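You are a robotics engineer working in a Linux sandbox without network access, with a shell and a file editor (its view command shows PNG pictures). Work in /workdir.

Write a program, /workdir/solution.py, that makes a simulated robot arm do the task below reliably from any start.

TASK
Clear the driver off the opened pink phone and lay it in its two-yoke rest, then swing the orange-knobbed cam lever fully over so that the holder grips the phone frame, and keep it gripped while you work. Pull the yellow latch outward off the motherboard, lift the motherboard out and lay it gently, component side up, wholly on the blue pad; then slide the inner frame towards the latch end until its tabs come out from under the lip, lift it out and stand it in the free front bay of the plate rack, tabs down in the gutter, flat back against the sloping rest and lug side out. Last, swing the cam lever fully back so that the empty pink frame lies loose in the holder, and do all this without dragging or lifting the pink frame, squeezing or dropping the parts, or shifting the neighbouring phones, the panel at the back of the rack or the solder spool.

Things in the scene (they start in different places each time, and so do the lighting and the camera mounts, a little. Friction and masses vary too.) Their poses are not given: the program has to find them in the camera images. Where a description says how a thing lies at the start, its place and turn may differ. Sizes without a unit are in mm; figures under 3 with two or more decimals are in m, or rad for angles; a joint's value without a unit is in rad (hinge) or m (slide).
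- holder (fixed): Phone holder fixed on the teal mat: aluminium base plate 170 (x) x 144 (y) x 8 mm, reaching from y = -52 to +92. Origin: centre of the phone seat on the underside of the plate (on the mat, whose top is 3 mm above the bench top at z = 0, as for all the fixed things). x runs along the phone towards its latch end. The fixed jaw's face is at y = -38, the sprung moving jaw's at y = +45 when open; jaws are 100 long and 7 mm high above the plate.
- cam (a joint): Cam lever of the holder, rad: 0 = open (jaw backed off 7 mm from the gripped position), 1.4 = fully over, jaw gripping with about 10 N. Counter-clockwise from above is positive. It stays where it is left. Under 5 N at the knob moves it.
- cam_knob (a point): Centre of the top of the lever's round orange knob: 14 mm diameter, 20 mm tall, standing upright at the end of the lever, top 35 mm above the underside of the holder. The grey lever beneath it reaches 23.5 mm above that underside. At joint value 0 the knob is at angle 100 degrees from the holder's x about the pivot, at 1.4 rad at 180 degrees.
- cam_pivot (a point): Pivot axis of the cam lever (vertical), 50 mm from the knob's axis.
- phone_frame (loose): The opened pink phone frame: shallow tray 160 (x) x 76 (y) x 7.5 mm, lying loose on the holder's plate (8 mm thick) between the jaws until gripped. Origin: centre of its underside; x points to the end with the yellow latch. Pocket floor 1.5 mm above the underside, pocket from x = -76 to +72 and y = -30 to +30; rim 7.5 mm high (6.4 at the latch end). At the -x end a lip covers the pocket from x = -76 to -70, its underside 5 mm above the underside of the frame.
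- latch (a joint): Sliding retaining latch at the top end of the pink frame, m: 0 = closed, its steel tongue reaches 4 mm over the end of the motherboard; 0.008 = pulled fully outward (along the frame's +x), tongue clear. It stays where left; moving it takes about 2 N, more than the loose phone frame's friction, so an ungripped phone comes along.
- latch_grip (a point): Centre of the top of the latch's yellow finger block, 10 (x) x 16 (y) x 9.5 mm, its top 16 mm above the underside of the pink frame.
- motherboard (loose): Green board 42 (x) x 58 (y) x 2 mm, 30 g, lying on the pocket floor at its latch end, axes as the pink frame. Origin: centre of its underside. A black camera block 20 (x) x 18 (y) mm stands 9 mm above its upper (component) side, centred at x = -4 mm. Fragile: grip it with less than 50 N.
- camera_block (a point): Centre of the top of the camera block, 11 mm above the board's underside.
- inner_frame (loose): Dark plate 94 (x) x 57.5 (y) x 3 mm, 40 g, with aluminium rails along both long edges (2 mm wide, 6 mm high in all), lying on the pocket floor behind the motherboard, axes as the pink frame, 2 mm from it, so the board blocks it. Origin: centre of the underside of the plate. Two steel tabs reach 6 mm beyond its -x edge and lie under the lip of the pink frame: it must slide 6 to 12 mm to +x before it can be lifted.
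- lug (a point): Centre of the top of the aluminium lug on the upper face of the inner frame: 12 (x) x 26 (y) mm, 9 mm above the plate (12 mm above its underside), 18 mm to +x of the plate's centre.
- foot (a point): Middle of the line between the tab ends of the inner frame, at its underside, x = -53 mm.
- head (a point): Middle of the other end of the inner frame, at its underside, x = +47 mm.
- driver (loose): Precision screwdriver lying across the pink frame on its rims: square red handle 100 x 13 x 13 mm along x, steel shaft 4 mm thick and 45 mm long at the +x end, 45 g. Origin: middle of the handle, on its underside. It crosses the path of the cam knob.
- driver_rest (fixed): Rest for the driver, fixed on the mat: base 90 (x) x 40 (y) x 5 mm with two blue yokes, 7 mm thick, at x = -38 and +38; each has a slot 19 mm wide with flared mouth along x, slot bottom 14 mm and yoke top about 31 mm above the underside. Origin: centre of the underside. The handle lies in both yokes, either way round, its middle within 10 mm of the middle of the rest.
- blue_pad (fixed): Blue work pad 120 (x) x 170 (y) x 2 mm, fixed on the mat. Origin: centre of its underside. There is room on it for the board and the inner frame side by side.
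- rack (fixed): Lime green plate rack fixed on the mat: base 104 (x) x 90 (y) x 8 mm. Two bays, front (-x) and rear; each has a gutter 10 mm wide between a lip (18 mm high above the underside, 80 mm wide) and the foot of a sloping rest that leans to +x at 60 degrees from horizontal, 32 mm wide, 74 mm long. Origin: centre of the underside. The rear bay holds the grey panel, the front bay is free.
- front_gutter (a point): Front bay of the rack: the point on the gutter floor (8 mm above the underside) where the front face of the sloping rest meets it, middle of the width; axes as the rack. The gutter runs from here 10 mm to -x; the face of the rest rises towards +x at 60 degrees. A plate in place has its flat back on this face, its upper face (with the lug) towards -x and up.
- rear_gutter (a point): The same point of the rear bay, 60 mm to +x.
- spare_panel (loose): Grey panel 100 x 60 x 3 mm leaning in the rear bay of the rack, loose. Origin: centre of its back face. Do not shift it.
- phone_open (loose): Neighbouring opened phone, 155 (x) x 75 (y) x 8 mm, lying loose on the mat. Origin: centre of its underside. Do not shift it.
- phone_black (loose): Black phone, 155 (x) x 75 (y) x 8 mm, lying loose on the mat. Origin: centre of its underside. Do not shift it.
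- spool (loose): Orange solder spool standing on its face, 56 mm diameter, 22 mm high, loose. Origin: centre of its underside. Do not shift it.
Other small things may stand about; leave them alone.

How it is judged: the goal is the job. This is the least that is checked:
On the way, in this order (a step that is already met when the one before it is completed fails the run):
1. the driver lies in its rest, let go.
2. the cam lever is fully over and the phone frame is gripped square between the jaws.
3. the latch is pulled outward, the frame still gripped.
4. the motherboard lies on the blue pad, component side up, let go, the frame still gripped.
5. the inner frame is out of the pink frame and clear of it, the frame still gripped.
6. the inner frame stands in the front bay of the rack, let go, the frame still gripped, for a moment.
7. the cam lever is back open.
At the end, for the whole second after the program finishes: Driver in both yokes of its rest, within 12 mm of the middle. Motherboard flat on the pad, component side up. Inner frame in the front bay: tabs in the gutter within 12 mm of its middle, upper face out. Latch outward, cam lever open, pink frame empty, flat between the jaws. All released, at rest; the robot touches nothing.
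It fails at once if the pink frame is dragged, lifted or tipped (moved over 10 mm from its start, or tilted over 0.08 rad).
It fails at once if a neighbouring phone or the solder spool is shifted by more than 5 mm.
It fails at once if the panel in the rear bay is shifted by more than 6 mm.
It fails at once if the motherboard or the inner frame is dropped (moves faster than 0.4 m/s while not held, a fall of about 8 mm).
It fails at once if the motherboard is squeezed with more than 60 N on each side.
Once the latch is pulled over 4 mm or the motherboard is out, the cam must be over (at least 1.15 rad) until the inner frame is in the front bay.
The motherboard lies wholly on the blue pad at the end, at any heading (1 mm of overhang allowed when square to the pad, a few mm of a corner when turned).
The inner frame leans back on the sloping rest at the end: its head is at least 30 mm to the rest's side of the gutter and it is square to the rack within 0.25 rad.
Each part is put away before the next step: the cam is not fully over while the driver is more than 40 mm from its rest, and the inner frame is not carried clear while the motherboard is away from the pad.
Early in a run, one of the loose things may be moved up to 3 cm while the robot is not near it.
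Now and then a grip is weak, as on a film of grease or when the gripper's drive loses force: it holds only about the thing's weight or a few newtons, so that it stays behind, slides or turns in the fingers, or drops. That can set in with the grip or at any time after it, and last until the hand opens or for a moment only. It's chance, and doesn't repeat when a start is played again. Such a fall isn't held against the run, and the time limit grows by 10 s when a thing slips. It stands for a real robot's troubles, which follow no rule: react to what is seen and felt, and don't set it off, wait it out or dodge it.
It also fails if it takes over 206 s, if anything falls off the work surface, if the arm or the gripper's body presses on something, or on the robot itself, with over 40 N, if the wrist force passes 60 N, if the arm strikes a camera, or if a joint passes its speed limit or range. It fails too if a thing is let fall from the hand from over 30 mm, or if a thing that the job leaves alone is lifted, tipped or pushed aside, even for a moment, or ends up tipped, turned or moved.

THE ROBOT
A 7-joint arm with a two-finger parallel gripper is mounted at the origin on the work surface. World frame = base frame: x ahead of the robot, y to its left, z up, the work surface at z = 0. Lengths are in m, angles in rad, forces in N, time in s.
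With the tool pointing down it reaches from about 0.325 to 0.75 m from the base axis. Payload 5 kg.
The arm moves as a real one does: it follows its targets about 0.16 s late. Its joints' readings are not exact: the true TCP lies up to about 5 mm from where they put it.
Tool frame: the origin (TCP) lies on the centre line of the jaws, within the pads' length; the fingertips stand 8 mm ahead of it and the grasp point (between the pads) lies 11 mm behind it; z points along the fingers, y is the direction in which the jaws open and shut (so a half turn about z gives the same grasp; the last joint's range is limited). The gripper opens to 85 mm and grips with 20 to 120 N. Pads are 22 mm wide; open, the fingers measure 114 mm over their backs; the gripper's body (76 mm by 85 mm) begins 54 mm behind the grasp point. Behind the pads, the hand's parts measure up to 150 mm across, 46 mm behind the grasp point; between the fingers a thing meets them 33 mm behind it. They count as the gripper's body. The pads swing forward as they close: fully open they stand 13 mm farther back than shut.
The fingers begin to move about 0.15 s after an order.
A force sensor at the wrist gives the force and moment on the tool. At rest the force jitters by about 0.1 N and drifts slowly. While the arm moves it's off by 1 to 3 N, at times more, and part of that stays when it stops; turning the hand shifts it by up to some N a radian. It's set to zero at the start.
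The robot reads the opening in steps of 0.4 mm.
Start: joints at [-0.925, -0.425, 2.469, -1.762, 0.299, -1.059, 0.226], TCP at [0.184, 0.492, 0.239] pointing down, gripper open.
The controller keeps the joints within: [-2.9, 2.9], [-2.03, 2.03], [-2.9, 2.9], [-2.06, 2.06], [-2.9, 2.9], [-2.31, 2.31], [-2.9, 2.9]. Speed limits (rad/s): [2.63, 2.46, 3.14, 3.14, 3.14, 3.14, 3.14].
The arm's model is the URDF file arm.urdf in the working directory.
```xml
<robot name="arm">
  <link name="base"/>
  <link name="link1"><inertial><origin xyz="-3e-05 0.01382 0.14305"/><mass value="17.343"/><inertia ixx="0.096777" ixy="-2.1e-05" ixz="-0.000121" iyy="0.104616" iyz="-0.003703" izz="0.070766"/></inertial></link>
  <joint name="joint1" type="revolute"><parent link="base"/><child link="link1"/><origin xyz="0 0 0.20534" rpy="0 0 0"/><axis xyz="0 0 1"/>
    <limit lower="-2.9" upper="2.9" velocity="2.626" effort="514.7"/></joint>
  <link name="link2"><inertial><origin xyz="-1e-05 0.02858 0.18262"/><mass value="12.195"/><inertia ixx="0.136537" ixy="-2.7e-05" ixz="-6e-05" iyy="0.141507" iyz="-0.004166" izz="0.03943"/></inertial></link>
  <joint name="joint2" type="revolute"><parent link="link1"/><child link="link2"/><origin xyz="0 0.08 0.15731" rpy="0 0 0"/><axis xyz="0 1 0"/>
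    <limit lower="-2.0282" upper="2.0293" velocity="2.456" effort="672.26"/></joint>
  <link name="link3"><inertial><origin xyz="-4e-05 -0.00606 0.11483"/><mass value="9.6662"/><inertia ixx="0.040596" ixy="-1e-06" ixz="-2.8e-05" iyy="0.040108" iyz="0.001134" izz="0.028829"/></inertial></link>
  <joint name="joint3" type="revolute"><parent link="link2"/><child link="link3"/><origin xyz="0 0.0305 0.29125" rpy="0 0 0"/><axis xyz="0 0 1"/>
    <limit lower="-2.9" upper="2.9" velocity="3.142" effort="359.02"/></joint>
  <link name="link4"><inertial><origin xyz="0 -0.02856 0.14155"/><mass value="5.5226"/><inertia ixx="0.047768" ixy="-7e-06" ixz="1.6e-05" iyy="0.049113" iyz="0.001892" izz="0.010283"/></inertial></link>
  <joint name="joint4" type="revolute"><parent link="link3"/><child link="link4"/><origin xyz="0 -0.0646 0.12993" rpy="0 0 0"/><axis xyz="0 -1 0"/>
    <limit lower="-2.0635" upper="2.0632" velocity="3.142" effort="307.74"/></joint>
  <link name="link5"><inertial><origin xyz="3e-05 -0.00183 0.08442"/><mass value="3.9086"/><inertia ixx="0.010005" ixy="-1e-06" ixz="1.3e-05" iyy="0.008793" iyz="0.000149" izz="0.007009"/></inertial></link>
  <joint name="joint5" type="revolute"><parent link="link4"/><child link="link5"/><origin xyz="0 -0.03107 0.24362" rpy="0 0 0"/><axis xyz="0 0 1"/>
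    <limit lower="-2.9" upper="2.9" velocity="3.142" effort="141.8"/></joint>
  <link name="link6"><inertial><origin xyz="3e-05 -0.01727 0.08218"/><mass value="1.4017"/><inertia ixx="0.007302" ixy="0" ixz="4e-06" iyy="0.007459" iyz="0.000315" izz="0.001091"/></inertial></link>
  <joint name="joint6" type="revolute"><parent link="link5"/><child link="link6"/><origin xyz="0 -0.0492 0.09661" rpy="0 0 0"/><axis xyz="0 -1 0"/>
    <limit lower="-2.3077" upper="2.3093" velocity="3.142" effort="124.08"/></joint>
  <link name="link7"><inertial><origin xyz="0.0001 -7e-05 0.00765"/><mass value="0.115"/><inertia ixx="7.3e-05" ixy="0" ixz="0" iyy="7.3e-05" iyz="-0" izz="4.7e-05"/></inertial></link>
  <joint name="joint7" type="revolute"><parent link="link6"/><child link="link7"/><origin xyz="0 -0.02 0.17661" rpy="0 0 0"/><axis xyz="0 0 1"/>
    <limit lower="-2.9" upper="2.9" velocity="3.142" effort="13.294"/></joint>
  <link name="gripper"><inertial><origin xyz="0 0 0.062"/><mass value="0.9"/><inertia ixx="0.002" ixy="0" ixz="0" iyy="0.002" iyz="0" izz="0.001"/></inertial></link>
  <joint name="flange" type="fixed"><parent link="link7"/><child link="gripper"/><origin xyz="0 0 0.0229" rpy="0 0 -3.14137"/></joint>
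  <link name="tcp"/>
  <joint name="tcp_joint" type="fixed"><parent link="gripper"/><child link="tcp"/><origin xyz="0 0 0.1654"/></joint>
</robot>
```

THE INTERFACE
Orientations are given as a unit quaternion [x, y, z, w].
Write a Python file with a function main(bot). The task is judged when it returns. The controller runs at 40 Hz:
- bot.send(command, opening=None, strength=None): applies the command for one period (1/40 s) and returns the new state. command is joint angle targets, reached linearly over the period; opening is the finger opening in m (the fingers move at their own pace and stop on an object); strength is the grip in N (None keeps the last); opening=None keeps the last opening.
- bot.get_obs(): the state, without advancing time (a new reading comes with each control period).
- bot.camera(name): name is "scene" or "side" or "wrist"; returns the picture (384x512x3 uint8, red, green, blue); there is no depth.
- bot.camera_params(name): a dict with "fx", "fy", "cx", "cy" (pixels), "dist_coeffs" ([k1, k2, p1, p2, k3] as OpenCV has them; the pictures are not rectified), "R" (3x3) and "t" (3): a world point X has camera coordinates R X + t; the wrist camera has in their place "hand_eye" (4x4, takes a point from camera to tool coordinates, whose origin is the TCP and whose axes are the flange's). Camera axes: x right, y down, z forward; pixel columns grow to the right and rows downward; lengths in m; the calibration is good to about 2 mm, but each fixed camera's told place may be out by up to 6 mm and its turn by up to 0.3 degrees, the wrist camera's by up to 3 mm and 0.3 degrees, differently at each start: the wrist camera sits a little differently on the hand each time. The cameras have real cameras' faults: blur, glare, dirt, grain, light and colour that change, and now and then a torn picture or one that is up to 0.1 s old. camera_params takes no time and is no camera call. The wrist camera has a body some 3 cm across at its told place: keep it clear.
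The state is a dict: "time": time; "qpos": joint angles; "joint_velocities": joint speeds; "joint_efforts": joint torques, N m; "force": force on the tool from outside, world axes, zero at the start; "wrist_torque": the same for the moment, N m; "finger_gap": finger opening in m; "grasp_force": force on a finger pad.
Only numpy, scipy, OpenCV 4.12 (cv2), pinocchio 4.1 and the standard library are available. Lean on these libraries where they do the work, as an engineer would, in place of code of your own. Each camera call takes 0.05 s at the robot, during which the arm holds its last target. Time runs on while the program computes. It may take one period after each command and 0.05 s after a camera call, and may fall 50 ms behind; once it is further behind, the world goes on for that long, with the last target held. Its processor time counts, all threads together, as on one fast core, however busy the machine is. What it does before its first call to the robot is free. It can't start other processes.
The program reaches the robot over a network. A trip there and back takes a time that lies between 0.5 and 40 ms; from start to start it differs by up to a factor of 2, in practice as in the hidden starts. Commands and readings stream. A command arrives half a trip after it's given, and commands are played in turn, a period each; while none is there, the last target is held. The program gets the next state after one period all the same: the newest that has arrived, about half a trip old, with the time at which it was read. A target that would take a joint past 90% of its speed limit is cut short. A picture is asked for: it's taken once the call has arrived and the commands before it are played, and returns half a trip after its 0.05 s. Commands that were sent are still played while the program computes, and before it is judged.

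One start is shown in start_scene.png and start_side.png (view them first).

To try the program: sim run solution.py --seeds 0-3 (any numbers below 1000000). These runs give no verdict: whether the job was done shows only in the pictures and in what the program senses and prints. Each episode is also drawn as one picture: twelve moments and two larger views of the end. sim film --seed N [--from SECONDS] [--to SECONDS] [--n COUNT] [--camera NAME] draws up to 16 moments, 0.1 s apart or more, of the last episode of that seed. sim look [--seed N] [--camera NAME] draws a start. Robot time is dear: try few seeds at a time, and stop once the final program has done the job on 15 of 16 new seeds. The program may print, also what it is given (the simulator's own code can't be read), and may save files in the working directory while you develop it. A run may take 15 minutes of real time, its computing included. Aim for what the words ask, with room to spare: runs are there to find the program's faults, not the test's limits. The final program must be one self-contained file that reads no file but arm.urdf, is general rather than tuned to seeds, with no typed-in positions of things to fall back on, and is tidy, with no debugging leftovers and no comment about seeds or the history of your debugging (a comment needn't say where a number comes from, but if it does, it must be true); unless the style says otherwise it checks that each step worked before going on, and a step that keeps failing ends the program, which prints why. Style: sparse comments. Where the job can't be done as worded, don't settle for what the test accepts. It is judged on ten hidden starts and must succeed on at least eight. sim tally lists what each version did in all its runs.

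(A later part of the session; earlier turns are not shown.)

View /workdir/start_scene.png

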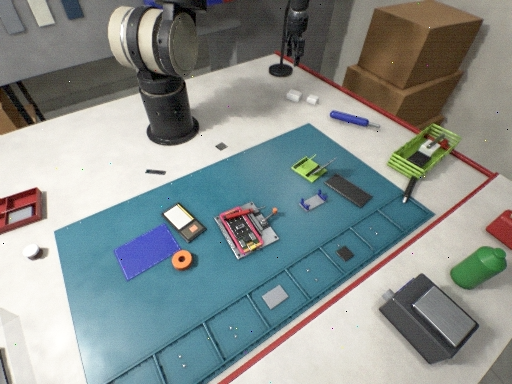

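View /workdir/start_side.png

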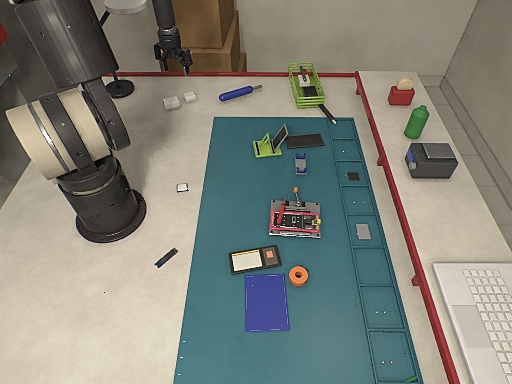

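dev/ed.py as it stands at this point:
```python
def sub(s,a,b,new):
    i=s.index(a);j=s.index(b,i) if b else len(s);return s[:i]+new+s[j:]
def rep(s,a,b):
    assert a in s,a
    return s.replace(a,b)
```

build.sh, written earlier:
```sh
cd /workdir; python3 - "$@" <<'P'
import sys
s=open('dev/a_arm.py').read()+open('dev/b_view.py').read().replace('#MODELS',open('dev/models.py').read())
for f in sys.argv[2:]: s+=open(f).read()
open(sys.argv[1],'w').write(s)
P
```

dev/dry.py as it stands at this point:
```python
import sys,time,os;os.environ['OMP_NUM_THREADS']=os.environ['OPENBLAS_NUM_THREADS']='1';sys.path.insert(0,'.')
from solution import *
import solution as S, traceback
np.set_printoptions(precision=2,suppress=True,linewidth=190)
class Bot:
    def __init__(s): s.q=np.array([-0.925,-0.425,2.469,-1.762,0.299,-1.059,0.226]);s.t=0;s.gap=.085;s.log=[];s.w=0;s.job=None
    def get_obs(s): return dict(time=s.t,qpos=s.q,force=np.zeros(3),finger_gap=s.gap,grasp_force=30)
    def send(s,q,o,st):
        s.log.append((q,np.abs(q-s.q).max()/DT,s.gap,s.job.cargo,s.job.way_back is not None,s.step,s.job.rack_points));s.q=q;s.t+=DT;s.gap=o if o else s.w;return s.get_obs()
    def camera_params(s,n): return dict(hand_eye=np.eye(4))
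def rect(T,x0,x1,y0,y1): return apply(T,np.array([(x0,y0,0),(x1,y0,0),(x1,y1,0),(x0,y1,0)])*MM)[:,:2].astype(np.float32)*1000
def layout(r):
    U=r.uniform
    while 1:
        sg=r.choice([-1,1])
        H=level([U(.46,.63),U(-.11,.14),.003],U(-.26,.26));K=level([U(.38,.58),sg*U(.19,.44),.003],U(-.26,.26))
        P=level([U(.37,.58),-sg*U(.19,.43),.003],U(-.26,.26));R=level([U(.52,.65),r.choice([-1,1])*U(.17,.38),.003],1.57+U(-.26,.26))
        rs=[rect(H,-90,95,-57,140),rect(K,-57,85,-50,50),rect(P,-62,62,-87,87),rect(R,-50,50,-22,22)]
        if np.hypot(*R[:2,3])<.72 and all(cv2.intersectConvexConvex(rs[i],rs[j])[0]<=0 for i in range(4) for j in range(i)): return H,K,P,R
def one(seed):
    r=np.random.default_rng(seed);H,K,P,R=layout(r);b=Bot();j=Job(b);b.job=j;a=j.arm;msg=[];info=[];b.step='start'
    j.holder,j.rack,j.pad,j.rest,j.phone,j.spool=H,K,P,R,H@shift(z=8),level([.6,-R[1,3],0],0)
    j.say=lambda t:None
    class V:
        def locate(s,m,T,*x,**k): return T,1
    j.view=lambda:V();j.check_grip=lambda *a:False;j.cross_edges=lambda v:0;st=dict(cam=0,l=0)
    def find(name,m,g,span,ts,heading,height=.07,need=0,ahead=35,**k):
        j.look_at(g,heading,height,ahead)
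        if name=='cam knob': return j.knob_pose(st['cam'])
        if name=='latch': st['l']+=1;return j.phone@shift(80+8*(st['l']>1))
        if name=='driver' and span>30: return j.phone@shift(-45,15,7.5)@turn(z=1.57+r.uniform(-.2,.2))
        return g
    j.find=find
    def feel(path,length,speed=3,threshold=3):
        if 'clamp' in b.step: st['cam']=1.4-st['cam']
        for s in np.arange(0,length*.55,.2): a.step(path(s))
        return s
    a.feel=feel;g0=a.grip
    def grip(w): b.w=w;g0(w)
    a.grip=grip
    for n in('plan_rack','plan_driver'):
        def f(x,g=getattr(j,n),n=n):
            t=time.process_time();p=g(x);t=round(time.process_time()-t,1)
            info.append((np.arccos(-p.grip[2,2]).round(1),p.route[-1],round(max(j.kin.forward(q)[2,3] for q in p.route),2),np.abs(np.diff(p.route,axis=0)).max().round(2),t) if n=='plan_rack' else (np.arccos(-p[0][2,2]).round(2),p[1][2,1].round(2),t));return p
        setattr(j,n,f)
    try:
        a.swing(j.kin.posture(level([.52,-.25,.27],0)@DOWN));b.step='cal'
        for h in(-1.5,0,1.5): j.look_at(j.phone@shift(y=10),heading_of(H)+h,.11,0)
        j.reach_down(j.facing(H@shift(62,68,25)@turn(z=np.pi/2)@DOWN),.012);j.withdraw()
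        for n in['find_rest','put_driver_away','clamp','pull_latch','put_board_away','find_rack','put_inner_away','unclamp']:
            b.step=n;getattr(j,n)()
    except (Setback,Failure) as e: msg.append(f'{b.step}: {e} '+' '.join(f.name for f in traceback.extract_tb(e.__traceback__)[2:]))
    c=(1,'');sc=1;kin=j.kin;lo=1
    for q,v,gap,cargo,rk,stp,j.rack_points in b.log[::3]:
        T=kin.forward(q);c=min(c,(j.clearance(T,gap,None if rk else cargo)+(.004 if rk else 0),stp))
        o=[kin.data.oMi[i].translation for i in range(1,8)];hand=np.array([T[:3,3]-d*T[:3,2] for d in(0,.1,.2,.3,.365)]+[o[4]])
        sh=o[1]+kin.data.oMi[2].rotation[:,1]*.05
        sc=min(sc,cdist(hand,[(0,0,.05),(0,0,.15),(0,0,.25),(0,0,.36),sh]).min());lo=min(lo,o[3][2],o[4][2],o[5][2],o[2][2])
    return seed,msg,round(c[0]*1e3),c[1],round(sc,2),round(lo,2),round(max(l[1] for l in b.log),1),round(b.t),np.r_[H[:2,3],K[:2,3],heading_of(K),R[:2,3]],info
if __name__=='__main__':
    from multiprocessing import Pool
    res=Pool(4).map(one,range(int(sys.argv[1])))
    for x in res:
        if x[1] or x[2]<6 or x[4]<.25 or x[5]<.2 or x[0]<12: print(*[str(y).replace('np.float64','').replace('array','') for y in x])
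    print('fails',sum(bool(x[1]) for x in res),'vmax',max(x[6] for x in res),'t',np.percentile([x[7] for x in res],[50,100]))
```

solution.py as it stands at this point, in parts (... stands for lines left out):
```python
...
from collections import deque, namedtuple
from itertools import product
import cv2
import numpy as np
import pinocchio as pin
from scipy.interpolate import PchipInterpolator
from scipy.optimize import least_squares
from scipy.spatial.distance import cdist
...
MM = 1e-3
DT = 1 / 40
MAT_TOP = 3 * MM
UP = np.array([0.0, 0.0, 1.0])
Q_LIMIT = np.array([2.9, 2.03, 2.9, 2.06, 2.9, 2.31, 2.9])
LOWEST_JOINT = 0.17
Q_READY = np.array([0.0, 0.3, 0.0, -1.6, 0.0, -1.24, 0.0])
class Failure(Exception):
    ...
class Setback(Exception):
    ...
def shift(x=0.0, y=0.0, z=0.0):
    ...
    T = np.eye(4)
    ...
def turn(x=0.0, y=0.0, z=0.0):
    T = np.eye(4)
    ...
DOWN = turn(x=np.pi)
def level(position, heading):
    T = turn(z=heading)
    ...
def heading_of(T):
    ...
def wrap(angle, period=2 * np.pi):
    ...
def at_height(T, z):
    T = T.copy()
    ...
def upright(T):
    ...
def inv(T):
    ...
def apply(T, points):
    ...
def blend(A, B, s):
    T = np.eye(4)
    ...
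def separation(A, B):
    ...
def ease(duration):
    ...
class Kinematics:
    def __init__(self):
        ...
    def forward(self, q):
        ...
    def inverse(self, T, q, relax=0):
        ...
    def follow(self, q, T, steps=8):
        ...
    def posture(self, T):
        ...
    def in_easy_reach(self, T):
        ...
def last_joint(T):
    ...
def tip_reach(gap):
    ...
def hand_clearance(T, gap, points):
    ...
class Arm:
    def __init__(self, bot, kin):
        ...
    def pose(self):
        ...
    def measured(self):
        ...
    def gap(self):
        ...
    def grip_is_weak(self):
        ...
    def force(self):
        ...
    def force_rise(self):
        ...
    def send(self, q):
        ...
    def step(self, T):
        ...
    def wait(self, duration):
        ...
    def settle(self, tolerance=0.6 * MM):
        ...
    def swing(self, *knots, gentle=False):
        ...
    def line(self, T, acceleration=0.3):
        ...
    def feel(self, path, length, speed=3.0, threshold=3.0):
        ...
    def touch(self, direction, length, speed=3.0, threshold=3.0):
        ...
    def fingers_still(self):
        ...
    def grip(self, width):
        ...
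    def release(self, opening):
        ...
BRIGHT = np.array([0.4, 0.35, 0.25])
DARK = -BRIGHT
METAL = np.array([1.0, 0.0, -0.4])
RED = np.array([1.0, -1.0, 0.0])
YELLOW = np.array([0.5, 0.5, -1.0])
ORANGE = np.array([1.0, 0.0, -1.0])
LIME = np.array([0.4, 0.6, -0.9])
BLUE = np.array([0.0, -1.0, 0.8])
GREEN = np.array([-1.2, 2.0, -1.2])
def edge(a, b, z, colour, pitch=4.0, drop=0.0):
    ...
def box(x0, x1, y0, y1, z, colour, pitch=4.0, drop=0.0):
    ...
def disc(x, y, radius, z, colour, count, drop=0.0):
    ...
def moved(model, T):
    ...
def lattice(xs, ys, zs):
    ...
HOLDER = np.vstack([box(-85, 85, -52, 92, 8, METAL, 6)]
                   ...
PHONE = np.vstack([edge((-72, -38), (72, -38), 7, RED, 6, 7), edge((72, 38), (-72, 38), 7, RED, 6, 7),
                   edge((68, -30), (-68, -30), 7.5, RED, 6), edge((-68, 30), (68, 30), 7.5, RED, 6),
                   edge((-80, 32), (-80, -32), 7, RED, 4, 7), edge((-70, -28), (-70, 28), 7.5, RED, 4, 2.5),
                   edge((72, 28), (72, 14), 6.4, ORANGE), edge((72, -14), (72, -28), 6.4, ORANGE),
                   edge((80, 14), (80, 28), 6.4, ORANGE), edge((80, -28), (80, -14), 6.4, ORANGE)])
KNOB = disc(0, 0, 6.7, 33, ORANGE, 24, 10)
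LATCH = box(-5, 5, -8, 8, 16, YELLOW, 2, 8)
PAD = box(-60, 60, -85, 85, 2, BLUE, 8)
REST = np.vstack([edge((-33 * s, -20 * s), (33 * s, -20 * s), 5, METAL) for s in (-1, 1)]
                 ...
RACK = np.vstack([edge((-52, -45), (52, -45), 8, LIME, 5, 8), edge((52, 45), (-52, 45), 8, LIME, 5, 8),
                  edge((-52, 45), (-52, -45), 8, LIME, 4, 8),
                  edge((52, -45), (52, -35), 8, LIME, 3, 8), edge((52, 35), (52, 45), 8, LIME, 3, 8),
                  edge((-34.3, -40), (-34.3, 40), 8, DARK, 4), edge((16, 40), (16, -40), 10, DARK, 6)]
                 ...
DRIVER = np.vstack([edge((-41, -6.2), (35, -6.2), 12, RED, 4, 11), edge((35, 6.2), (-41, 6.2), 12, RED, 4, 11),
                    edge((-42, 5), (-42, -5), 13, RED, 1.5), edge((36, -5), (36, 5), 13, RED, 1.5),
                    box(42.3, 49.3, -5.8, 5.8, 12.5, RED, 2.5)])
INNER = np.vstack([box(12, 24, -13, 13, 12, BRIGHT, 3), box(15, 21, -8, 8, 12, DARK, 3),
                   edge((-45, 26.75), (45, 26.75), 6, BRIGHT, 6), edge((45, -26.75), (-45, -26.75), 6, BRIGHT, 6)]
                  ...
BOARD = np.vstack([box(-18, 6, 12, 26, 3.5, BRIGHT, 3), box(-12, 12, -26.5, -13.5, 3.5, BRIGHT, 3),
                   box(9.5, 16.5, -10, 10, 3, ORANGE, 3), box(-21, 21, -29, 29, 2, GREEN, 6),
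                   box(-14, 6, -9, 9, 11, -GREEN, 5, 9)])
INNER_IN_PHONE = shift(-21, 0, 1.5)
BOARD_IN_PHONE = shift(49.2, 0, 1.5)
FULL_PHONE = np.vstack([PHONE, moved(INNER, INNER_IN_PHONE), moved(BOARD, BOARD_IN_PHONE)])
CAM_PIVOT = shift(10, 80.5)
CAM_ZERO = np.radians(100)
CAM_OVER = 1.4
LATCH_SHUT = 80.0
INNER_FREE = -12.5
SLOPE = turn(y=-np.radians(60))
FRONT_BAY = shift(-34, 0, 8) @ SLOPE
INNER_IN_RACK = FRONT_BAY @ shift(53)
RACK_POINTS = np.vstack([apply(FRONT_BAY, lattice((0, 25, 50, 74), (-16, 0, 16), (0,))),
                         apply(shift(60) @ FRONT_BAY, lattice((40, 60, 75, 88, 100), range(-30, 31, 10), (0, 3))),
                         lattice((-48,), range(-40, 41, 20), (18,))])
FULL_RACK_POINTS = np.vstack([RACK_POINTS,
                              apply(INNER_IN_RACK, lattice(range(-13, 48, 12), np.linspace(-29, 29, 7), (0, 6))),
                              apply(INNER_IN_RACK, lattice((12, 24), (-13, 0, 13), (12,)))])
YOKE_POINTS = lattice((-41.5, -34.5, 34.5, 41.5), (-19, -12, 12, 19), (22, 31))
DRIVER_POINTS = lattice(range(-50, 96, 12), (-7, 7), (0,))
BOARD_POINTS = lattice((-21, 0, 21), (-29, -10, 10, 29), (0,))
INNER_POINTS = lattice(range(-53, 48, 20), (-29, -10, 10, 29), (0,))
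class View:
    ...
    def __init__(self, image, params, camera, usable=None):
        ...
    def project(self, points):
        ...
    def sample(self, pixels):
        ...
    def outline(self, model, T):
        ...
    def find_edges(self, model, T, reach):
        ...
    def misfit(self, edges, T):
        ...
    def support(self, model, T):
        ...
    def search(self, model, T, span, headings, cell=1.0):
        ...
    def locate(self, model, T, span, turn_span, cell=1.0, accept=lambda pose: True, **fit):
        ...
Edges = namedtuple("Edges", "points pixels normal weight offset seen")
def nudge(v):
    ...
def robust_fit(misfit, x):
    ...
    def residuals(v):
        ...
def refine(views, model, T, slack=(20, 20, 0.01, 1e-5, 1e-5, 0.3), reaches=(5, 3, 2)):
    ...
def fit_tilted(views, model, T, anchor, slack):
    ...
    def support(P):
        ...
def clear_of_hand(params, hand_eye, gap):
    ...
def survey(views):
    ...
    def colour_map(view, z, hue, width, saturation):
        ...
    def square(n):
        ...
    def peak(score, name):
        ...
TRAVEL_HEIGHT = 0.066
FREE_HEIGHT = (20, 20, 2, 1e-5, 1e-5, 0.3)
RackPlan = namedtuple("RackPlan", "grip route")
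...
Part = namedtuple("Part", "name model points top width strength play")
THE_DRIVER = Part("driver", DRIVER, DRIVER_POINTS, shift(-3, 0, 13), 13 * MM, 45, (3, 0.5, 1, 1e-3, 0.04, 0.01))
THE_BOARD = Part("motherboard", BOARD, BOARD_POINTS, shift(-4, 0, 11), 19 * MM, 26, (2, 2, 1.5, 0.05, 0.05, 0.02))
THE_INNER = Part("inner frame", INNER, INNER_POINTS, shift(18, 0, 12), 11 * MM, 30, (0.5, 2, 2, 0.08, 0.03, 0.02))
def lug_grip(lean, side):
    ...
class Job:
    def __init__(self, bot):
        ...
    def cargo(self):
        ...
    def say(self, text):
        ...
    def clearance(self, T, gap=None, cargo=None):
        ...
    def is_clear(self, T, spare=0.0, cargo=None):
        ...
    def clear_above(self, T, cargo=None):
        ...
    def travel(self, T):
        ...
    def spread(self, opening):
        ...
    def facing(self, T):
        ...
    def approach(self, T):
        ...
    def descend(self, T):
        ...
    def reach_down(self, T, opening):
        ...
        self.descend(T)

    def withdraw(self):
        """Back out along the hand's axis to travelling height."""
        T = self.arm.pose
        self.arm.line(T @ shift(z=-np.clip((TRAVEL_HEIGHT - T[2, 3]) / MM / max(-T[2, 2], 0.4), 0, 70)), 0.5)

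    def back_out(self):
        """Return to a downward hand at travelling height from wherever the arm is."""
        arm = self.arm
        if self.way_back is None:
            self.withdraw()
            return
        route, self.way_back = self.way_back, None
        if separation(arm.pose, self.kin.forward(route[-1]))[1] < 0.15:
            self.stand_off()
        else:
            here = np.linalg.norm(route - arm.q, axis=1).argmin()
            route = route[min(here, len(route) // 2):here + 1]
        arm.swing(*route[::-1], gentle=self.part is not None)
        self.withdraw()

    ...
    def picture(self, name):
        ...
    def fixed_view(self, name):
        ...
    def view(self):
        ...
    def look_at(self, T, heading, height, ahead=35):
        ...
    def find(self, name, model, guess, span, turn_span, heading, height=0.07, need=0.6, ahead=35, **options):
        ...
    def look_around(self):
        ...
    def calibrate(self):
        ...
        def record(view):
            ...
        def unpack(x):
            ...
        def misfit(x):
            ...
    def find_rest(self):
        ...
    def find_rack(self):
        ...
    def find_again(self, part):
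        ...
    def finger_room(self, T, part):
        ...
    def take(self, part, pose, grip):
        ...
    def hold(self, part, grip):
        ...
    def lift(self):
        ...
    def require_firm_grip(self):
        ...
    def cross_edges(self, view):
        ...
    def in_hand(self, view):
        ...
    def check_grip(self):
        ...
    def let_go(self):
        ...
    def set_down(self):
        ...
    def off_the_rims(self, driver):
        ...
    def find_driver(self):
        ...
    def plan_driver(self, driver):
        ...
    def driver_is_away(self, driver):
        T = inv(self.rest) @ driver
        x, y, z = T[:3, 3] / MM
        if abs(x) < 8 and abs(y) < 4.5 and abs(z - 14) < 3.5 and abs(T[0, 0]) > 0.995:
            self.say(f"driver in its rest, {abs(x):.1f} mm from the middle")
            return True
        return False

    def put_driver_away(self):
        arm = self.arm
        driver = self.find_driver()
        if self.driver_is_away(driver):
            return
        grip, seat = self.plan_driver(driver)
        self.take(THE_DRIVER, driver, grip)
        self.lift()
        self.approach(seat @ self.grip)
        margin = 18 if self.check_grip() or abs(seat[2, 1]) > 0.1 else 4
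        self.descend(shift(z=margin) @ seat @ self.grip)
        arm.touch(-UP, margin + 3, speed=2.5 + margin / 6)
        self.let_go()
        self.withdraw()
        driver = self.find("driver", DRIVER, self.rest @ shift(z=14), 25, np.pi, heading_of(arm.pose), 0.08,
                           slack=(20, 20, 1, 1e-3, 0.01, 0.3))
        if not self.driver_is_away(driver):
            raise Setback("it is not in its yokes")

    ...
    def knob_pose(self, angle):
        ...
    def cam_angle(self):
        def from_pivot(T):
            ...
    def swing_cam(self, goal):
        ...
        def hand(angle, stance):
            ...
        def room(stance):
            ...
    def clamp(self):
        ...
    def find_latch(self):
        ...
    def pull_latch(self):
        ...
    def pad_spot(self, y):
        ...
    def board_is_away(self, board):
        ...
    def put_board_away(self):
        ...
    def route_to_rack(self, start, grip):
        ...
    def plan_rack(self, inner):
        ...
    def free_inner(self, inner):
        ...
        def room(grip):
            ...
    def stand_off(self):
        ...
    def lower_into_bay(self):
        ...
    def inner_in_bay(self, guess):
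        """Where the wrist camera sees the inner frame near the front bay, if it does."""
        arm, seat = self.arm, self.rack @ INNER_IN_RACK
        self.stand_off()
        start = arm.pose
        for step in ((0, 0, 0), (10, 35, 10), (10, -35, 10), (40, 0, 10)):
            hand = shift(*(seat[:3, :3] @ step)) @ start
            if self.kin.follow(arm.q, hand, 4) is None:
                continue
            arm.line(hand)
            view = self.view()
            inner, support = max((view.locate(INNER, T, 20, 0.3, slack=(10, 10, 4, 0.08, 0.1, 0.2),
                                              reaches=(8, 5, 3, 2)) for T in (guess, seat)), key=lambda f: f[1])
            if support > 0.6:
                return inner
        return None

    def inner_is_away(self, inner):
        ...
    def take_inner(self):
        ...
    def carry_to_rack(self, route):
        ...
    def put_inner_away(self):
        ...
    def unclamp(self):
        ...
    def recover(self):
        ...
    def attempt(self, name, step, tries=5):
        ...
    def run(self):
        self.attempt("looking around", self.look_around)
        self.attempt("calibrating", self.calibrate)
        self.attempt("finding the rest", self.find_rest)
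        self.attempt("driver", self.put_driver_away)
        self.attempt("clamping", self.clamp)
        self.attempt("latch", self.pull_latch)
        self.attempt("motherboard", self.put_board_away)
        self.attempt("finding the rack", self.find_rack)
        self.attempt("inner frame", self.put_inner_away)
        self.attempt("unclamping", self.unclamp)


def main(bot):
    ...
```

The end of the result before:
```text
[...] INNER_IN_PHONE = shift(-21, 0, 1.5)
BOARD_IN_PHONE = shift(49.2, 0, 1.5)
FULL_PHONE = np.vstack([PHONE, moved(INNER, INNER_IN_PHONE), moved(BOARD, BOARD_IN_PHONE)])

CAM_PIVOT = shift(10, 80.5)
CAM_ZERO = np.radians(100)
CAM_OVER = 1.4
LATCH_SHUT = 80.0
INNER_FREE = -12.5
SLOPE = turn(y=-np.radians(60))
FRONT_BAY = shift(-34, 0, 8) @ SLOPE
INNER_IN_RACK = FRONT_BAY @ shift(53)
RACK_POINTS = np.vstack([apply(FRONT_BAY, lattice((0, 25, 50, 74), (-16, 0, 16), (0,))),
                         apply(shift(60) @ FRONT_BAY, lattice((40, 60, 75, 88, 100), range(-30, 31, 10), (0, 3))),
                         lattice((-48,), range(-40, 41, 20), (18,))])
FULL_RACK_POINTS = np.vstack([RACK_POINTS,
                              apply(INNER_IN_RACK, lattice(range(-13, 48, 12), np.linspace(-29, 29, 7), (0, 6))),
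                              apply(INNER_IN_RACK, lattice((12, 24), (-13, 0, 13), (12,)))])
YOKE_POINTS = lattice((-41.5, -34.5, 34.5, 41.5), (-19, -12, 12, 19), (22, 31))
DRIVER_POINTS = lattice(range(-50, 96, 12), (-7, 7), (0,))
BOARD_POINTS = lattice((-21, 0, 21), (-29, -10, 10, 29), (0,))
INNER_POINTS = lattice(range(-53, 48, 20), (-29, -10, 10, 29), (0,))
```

```bash
cd /workdir; python3 - <<'E'
import sys,re;sys.path.append('dev')
from ed import *
s=open('dev/c_job.py').read()
s=rep(s,"            self.stand_off()\n        else:\n            here","            self.stand_off()\n            route = self.arched(route)\n        else:\n            here")
s=rep(s,"    def back_out(",'''    def arched(self, route):
        """The route to the rack, raised in the middle so that the hand clears a frame standing in the bay."""
        best, most = route, -np.inf
        for rise in (0, 25, 45, 70, 100):
            arch = rise * np.sin(np.pi * np.linspace(0, 1, len(route)) ** 2.5)
            raised = [self.kin.inverse(shift(z=z) @ self.kin.forward(q), q) for q, z in zip(route, arch)]
            if any(q is None for q in raised):
                break
            room = min(self.clearance(self.kin.forward(q)) for q in raised[:-1])
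            if room > most + MM:
                best, most = np.array(raised), room
        return best

    def back_out(''')
open('dev/c_job.py','w').write(s)
s=open('dev/dry.py').read()
s=rep(s,"(.004 if rk else 0)","(.004 if rk and j.rack_points is RACK_POINTS else 1 if rk and separation(T,K@INNER_IN_RACK@shift(18,0,12))[0]<.02 else 0)");open('dev/dry.py','w').write(s)
E
sh dev/build.sh solution.py dev/c_job.py; python3 dev/dry.py 600 | cut -c1-170 | tail -n 32; python3 - <<'E'
import sys;sys.path.append('dev');import dry,solution as S,numpy as np
s0=dry.Bot.send
def send(s,q,o,f):
    j=s.job;T=j.kin.forward(q)
    if s.step=='put_driver_away' and j.clearance(T,None,j.cargo)<.006: print(round(s.t,2),S.apply(S.inv(j.rack),T[:3,3])*1e3,j.clearance(T,None,j.cargo),j.clearance(T))
    return s0(s,q,o,f)
dry.Bot.send=send;dry.one(449)
E
```

```text
0 [] 10 put_inner_away 0.42 0.24 1.9 78 [ 0.51 -0.1   0.54  0.42  0.06  0.63  0.17] [((0.0), (0.0), 0.0), ((0.4), ([ 1.38,  1.21, -0.33, -1.48, -1.06, -0.93,  0.72]), (0.
1 [] 8 put_inner_away 0.37 0.27 1.9 78 [ 0.62 -0.07  0.44 -0.3   0.17  0.62  0.28] [((0.0), (0.0), 0.0), ((0.0), ([-1.2 ,  0.87, -0.1 , -1.91,  1.52, -1.11, -1.16]), (0.1
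2 [] 10 put_inner_away 0.42 0.25 1.9 77 [ 0.51  0.09  0.5   0.37 -0.16  0.59 -0.2 ] [((0.0), (0.0), 0.0), ((0.2), ([ 1.49,  1.16, -0.41, -1.69, -1.05, -0.81,  0.93]), (0.
3 [] 9 put_inner_away 0.42 0.23 1.9 79 [ 0.5   0.09  0.4   0.3  -0.01  0.57 -0.28] [((0.0), (0.0), 0.0), ((0.6), ([ 1.53,  1.12, -0.21, -1.73, -0.84, -1.18,  0.87]), (0.1
4 [] 10 put_inner_away 0.4 0.27 1.9 80 [ 0.63 -0.02  0.57 -0.23  0.06  0.54  0.27] [((0.0), (0.0), 0.0), ((0.2), ([-1.11,  0.84,  0.19, -1.88,  1.55, -0.85, -0.95]), (0.1
5 [] 9 put_inner_away 0.41 0.23 1.9 78 [ 0.6   0.02  0.39  0.29 -0.05  0.6   0.22] [((0.0), (0.0), 0.0), ((0.6), ([ 1.52,  1.11, -0.19, -1.74, -0.81, -1.2 ,  0.88]), (0.1
6 [] 10 put_inner_away 0.41 0.25 1.9 78 [ 0.6   0.09  0.42  0.4  -0.04  0.58  0.33] [((0.0), (0.0), 0.0), ((0.2), ([ 1.67,  1.12, -0.4 , -1.82, -1.09, -0.79,  1.03]), (0.
7 [] 8 put_inner_away 0.32 0.25 1.9 77 [ 0.55  0.03  0.54  0.35  0.25  0.53 -0.18] [((0.0), (0.0), 0.0), ((0.0), ([ 1.42,  1.19, -0.57, -1.99,  0.62,  0.65, -1.1 ]), (0.1
8 [] 8 put_inner_away 0.36 0.25 1.9 74 [ 0.63 -0.03  0.55  0.29 -0.03  0.55 -0.22] [((0.0), (0.0), 0.0), ((0.0), ([ 1.61,  1.56, -0.92, -1.87,  0.52,  0.26,  2.67]), (0.1
9 [] 10 put_inner_away 0.41 0.24 1.9 77 [ 0.52  0.05  0.4   0.42  0.14  0.6  -0.23] [((0.0), (0.0), 0.0), ((0.4), ([ 1.68,  1.13, -0.32, -1.72, -0.99, -0.96,  0.88]), (0.
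10 [] 10 put_inner_away 0.38 0.26 1.9 80 [ 0.6  -0.02  0.49 -0.24 -0.09  0.61 -0.28] [((0.55), (0.13), 0.4), ((0.4), ([-1.19,  0.87,  0.07, -1.89,  1.41, -1.06, -0.91]), 
11 [] 8 put_inner_away 0.35 0.27 1.9 81 [ 0.54  0.04  0.41 -0.42 -0.22  0.57 -0.28] [((0.0), (0.0), 0.0), ((0.0), ([-1.31,  0.87, -0.13, -1.94,  1.79, -1.04, -1.17]), (0.
73 [] -4 put_inner_away 0.37 0.2 1.9 78 [ 0.51 -0.04  0.42  0.2   0.18  0.53 -0.19] [((0.0), (0.0), 0.0), ((0.8), ([ 1.7 ,  1.32, -0.55, -1.92, -0.7 , -0.79,  0.78]), (0.
133 [] -1 put_inner_away 0.42 0.2 1.9 84 [ 0.55 -0.02  0.5   0.25  0.17  0.62  0.31] [((0.0), (0.0), 0.0), ((0.8), ([ 1.34,  1.18, -0.27, -1.74, -1.03, -1.1 ,  0.83]), (0
156 [] -6 put_inner_away 0.39 0.2 1.9 79 [ 0.47  0.02  0.41  0.26  0.16  0.53 -0.32] [((0.0), (0.0), 0.0), ((0.8), ([ 1.51,  1.14, -0.21, -1.82, -0.88, -1.17,  0.89]), (0
242 [] 2 put_inner_away 0.38 0.2 1.9 80 [ 0.47 -0.    0.39  0.25  0.09  0.55  0.24] [((0.0), (0.0), 0.0), ((0.8), ([ 1.52,  1.14, -0.19, -1.78, -0.8 , -1.23,  0.88]), (0.
341 [] -2 put_inner_away 0.41 0.2 1.9 80 [0.54 0.01 0.39 0.26 0.11 0.53 0.29] [((0.3), (0.0), 0.1), ((0.8), ([ 1.53,  1.17, -0.23, -1.73, -0.79, -1.22,  0.83]), (0.12), (
391 [] 4 put_inner_away 0.4 0.2 1.9 81 [ 0.5  -0.04  0.43  0.25  0.21  0.61  0.38] [((0.0), (0.0), 0.0), ((0.8), ([ 1.54,  1.17, -0.31, -1.87, -0.93, -1.04,  0.89]), (0.1
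400 [] -4 put_inner_away 0.36 0.2 1.9 77 [ 0.48 -0.03  0.4   0.2   0.23  0.54 -0.26] [((0.0), (0.0), 0.0), ((0.8), ([ 1.87,  1.46, -0.69, -1.93, -0.44, -0.65,  0.61]), (0
449 [] -2 put_driver_away 0.36 0.26 1.9 83 [ 0.55 -0.03  0.5  -0.25 -0.01  0.57 -0.37] [((0.0), (0.0), 0.0), ((0.2), ([-1.06,  0.87, -0.08, -1.93,  1.63, -1.06, -1.06]), 
465 [] 4 put_inner_away 0.42 0.2 1.9 78 [ 0.59 -0.01  0.56  0.26  0.25  0.61 -0.29] [((0.0), (0.0), 0.0), ((0.8), ([ 1.26,  1.19, -0.3 , -1.72, -1.19, -1.02,  0.84]), (0.
fails 0 vmax 1.9 t [78. 87.]
22.27 [  68.51 -107.63  116.89] 0.005841122032072951 0.0659872978043888
22.3 [  68.51 -107.63  114.7 ] 0.003997286718452977 0.06559806243215444
22.32 [  68.51 -107.63  112.38] 0.0019746262276111003 0.0652632128859263
22.35 [  68.51 -107.63  109.94] -0.00016329063227181386 0.06499910776850093
22.37 [  68.51 -107.63  107.4 ] -0.0020049147944802836 0.06482055734817105
22.4 [  68.51 -107.63  104.79] -0.0027188986332821376 0.0644738795130446
22.42 [  68.51 -107.63  102.11] -0.0015696212924047976 0.064068151620823
22.45 [  68.51 -107.63   99.39] 0.0005804126470448654 0.06376871276543974
22.47 [  68.51 -107.63   96.65] 0.003061528485970683 0.06358328415963971
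22.5 [  68.51 -107.63   93.91] 0.0032999961621587616 0.06351560279993207
22.52 [  68.51 -107.63   91.19] 0.0039112906301201796 0.06339353239162554
22.55 [  68.51 -107.63   88.51] 0.005146865526427817 0.06301413447757591
```

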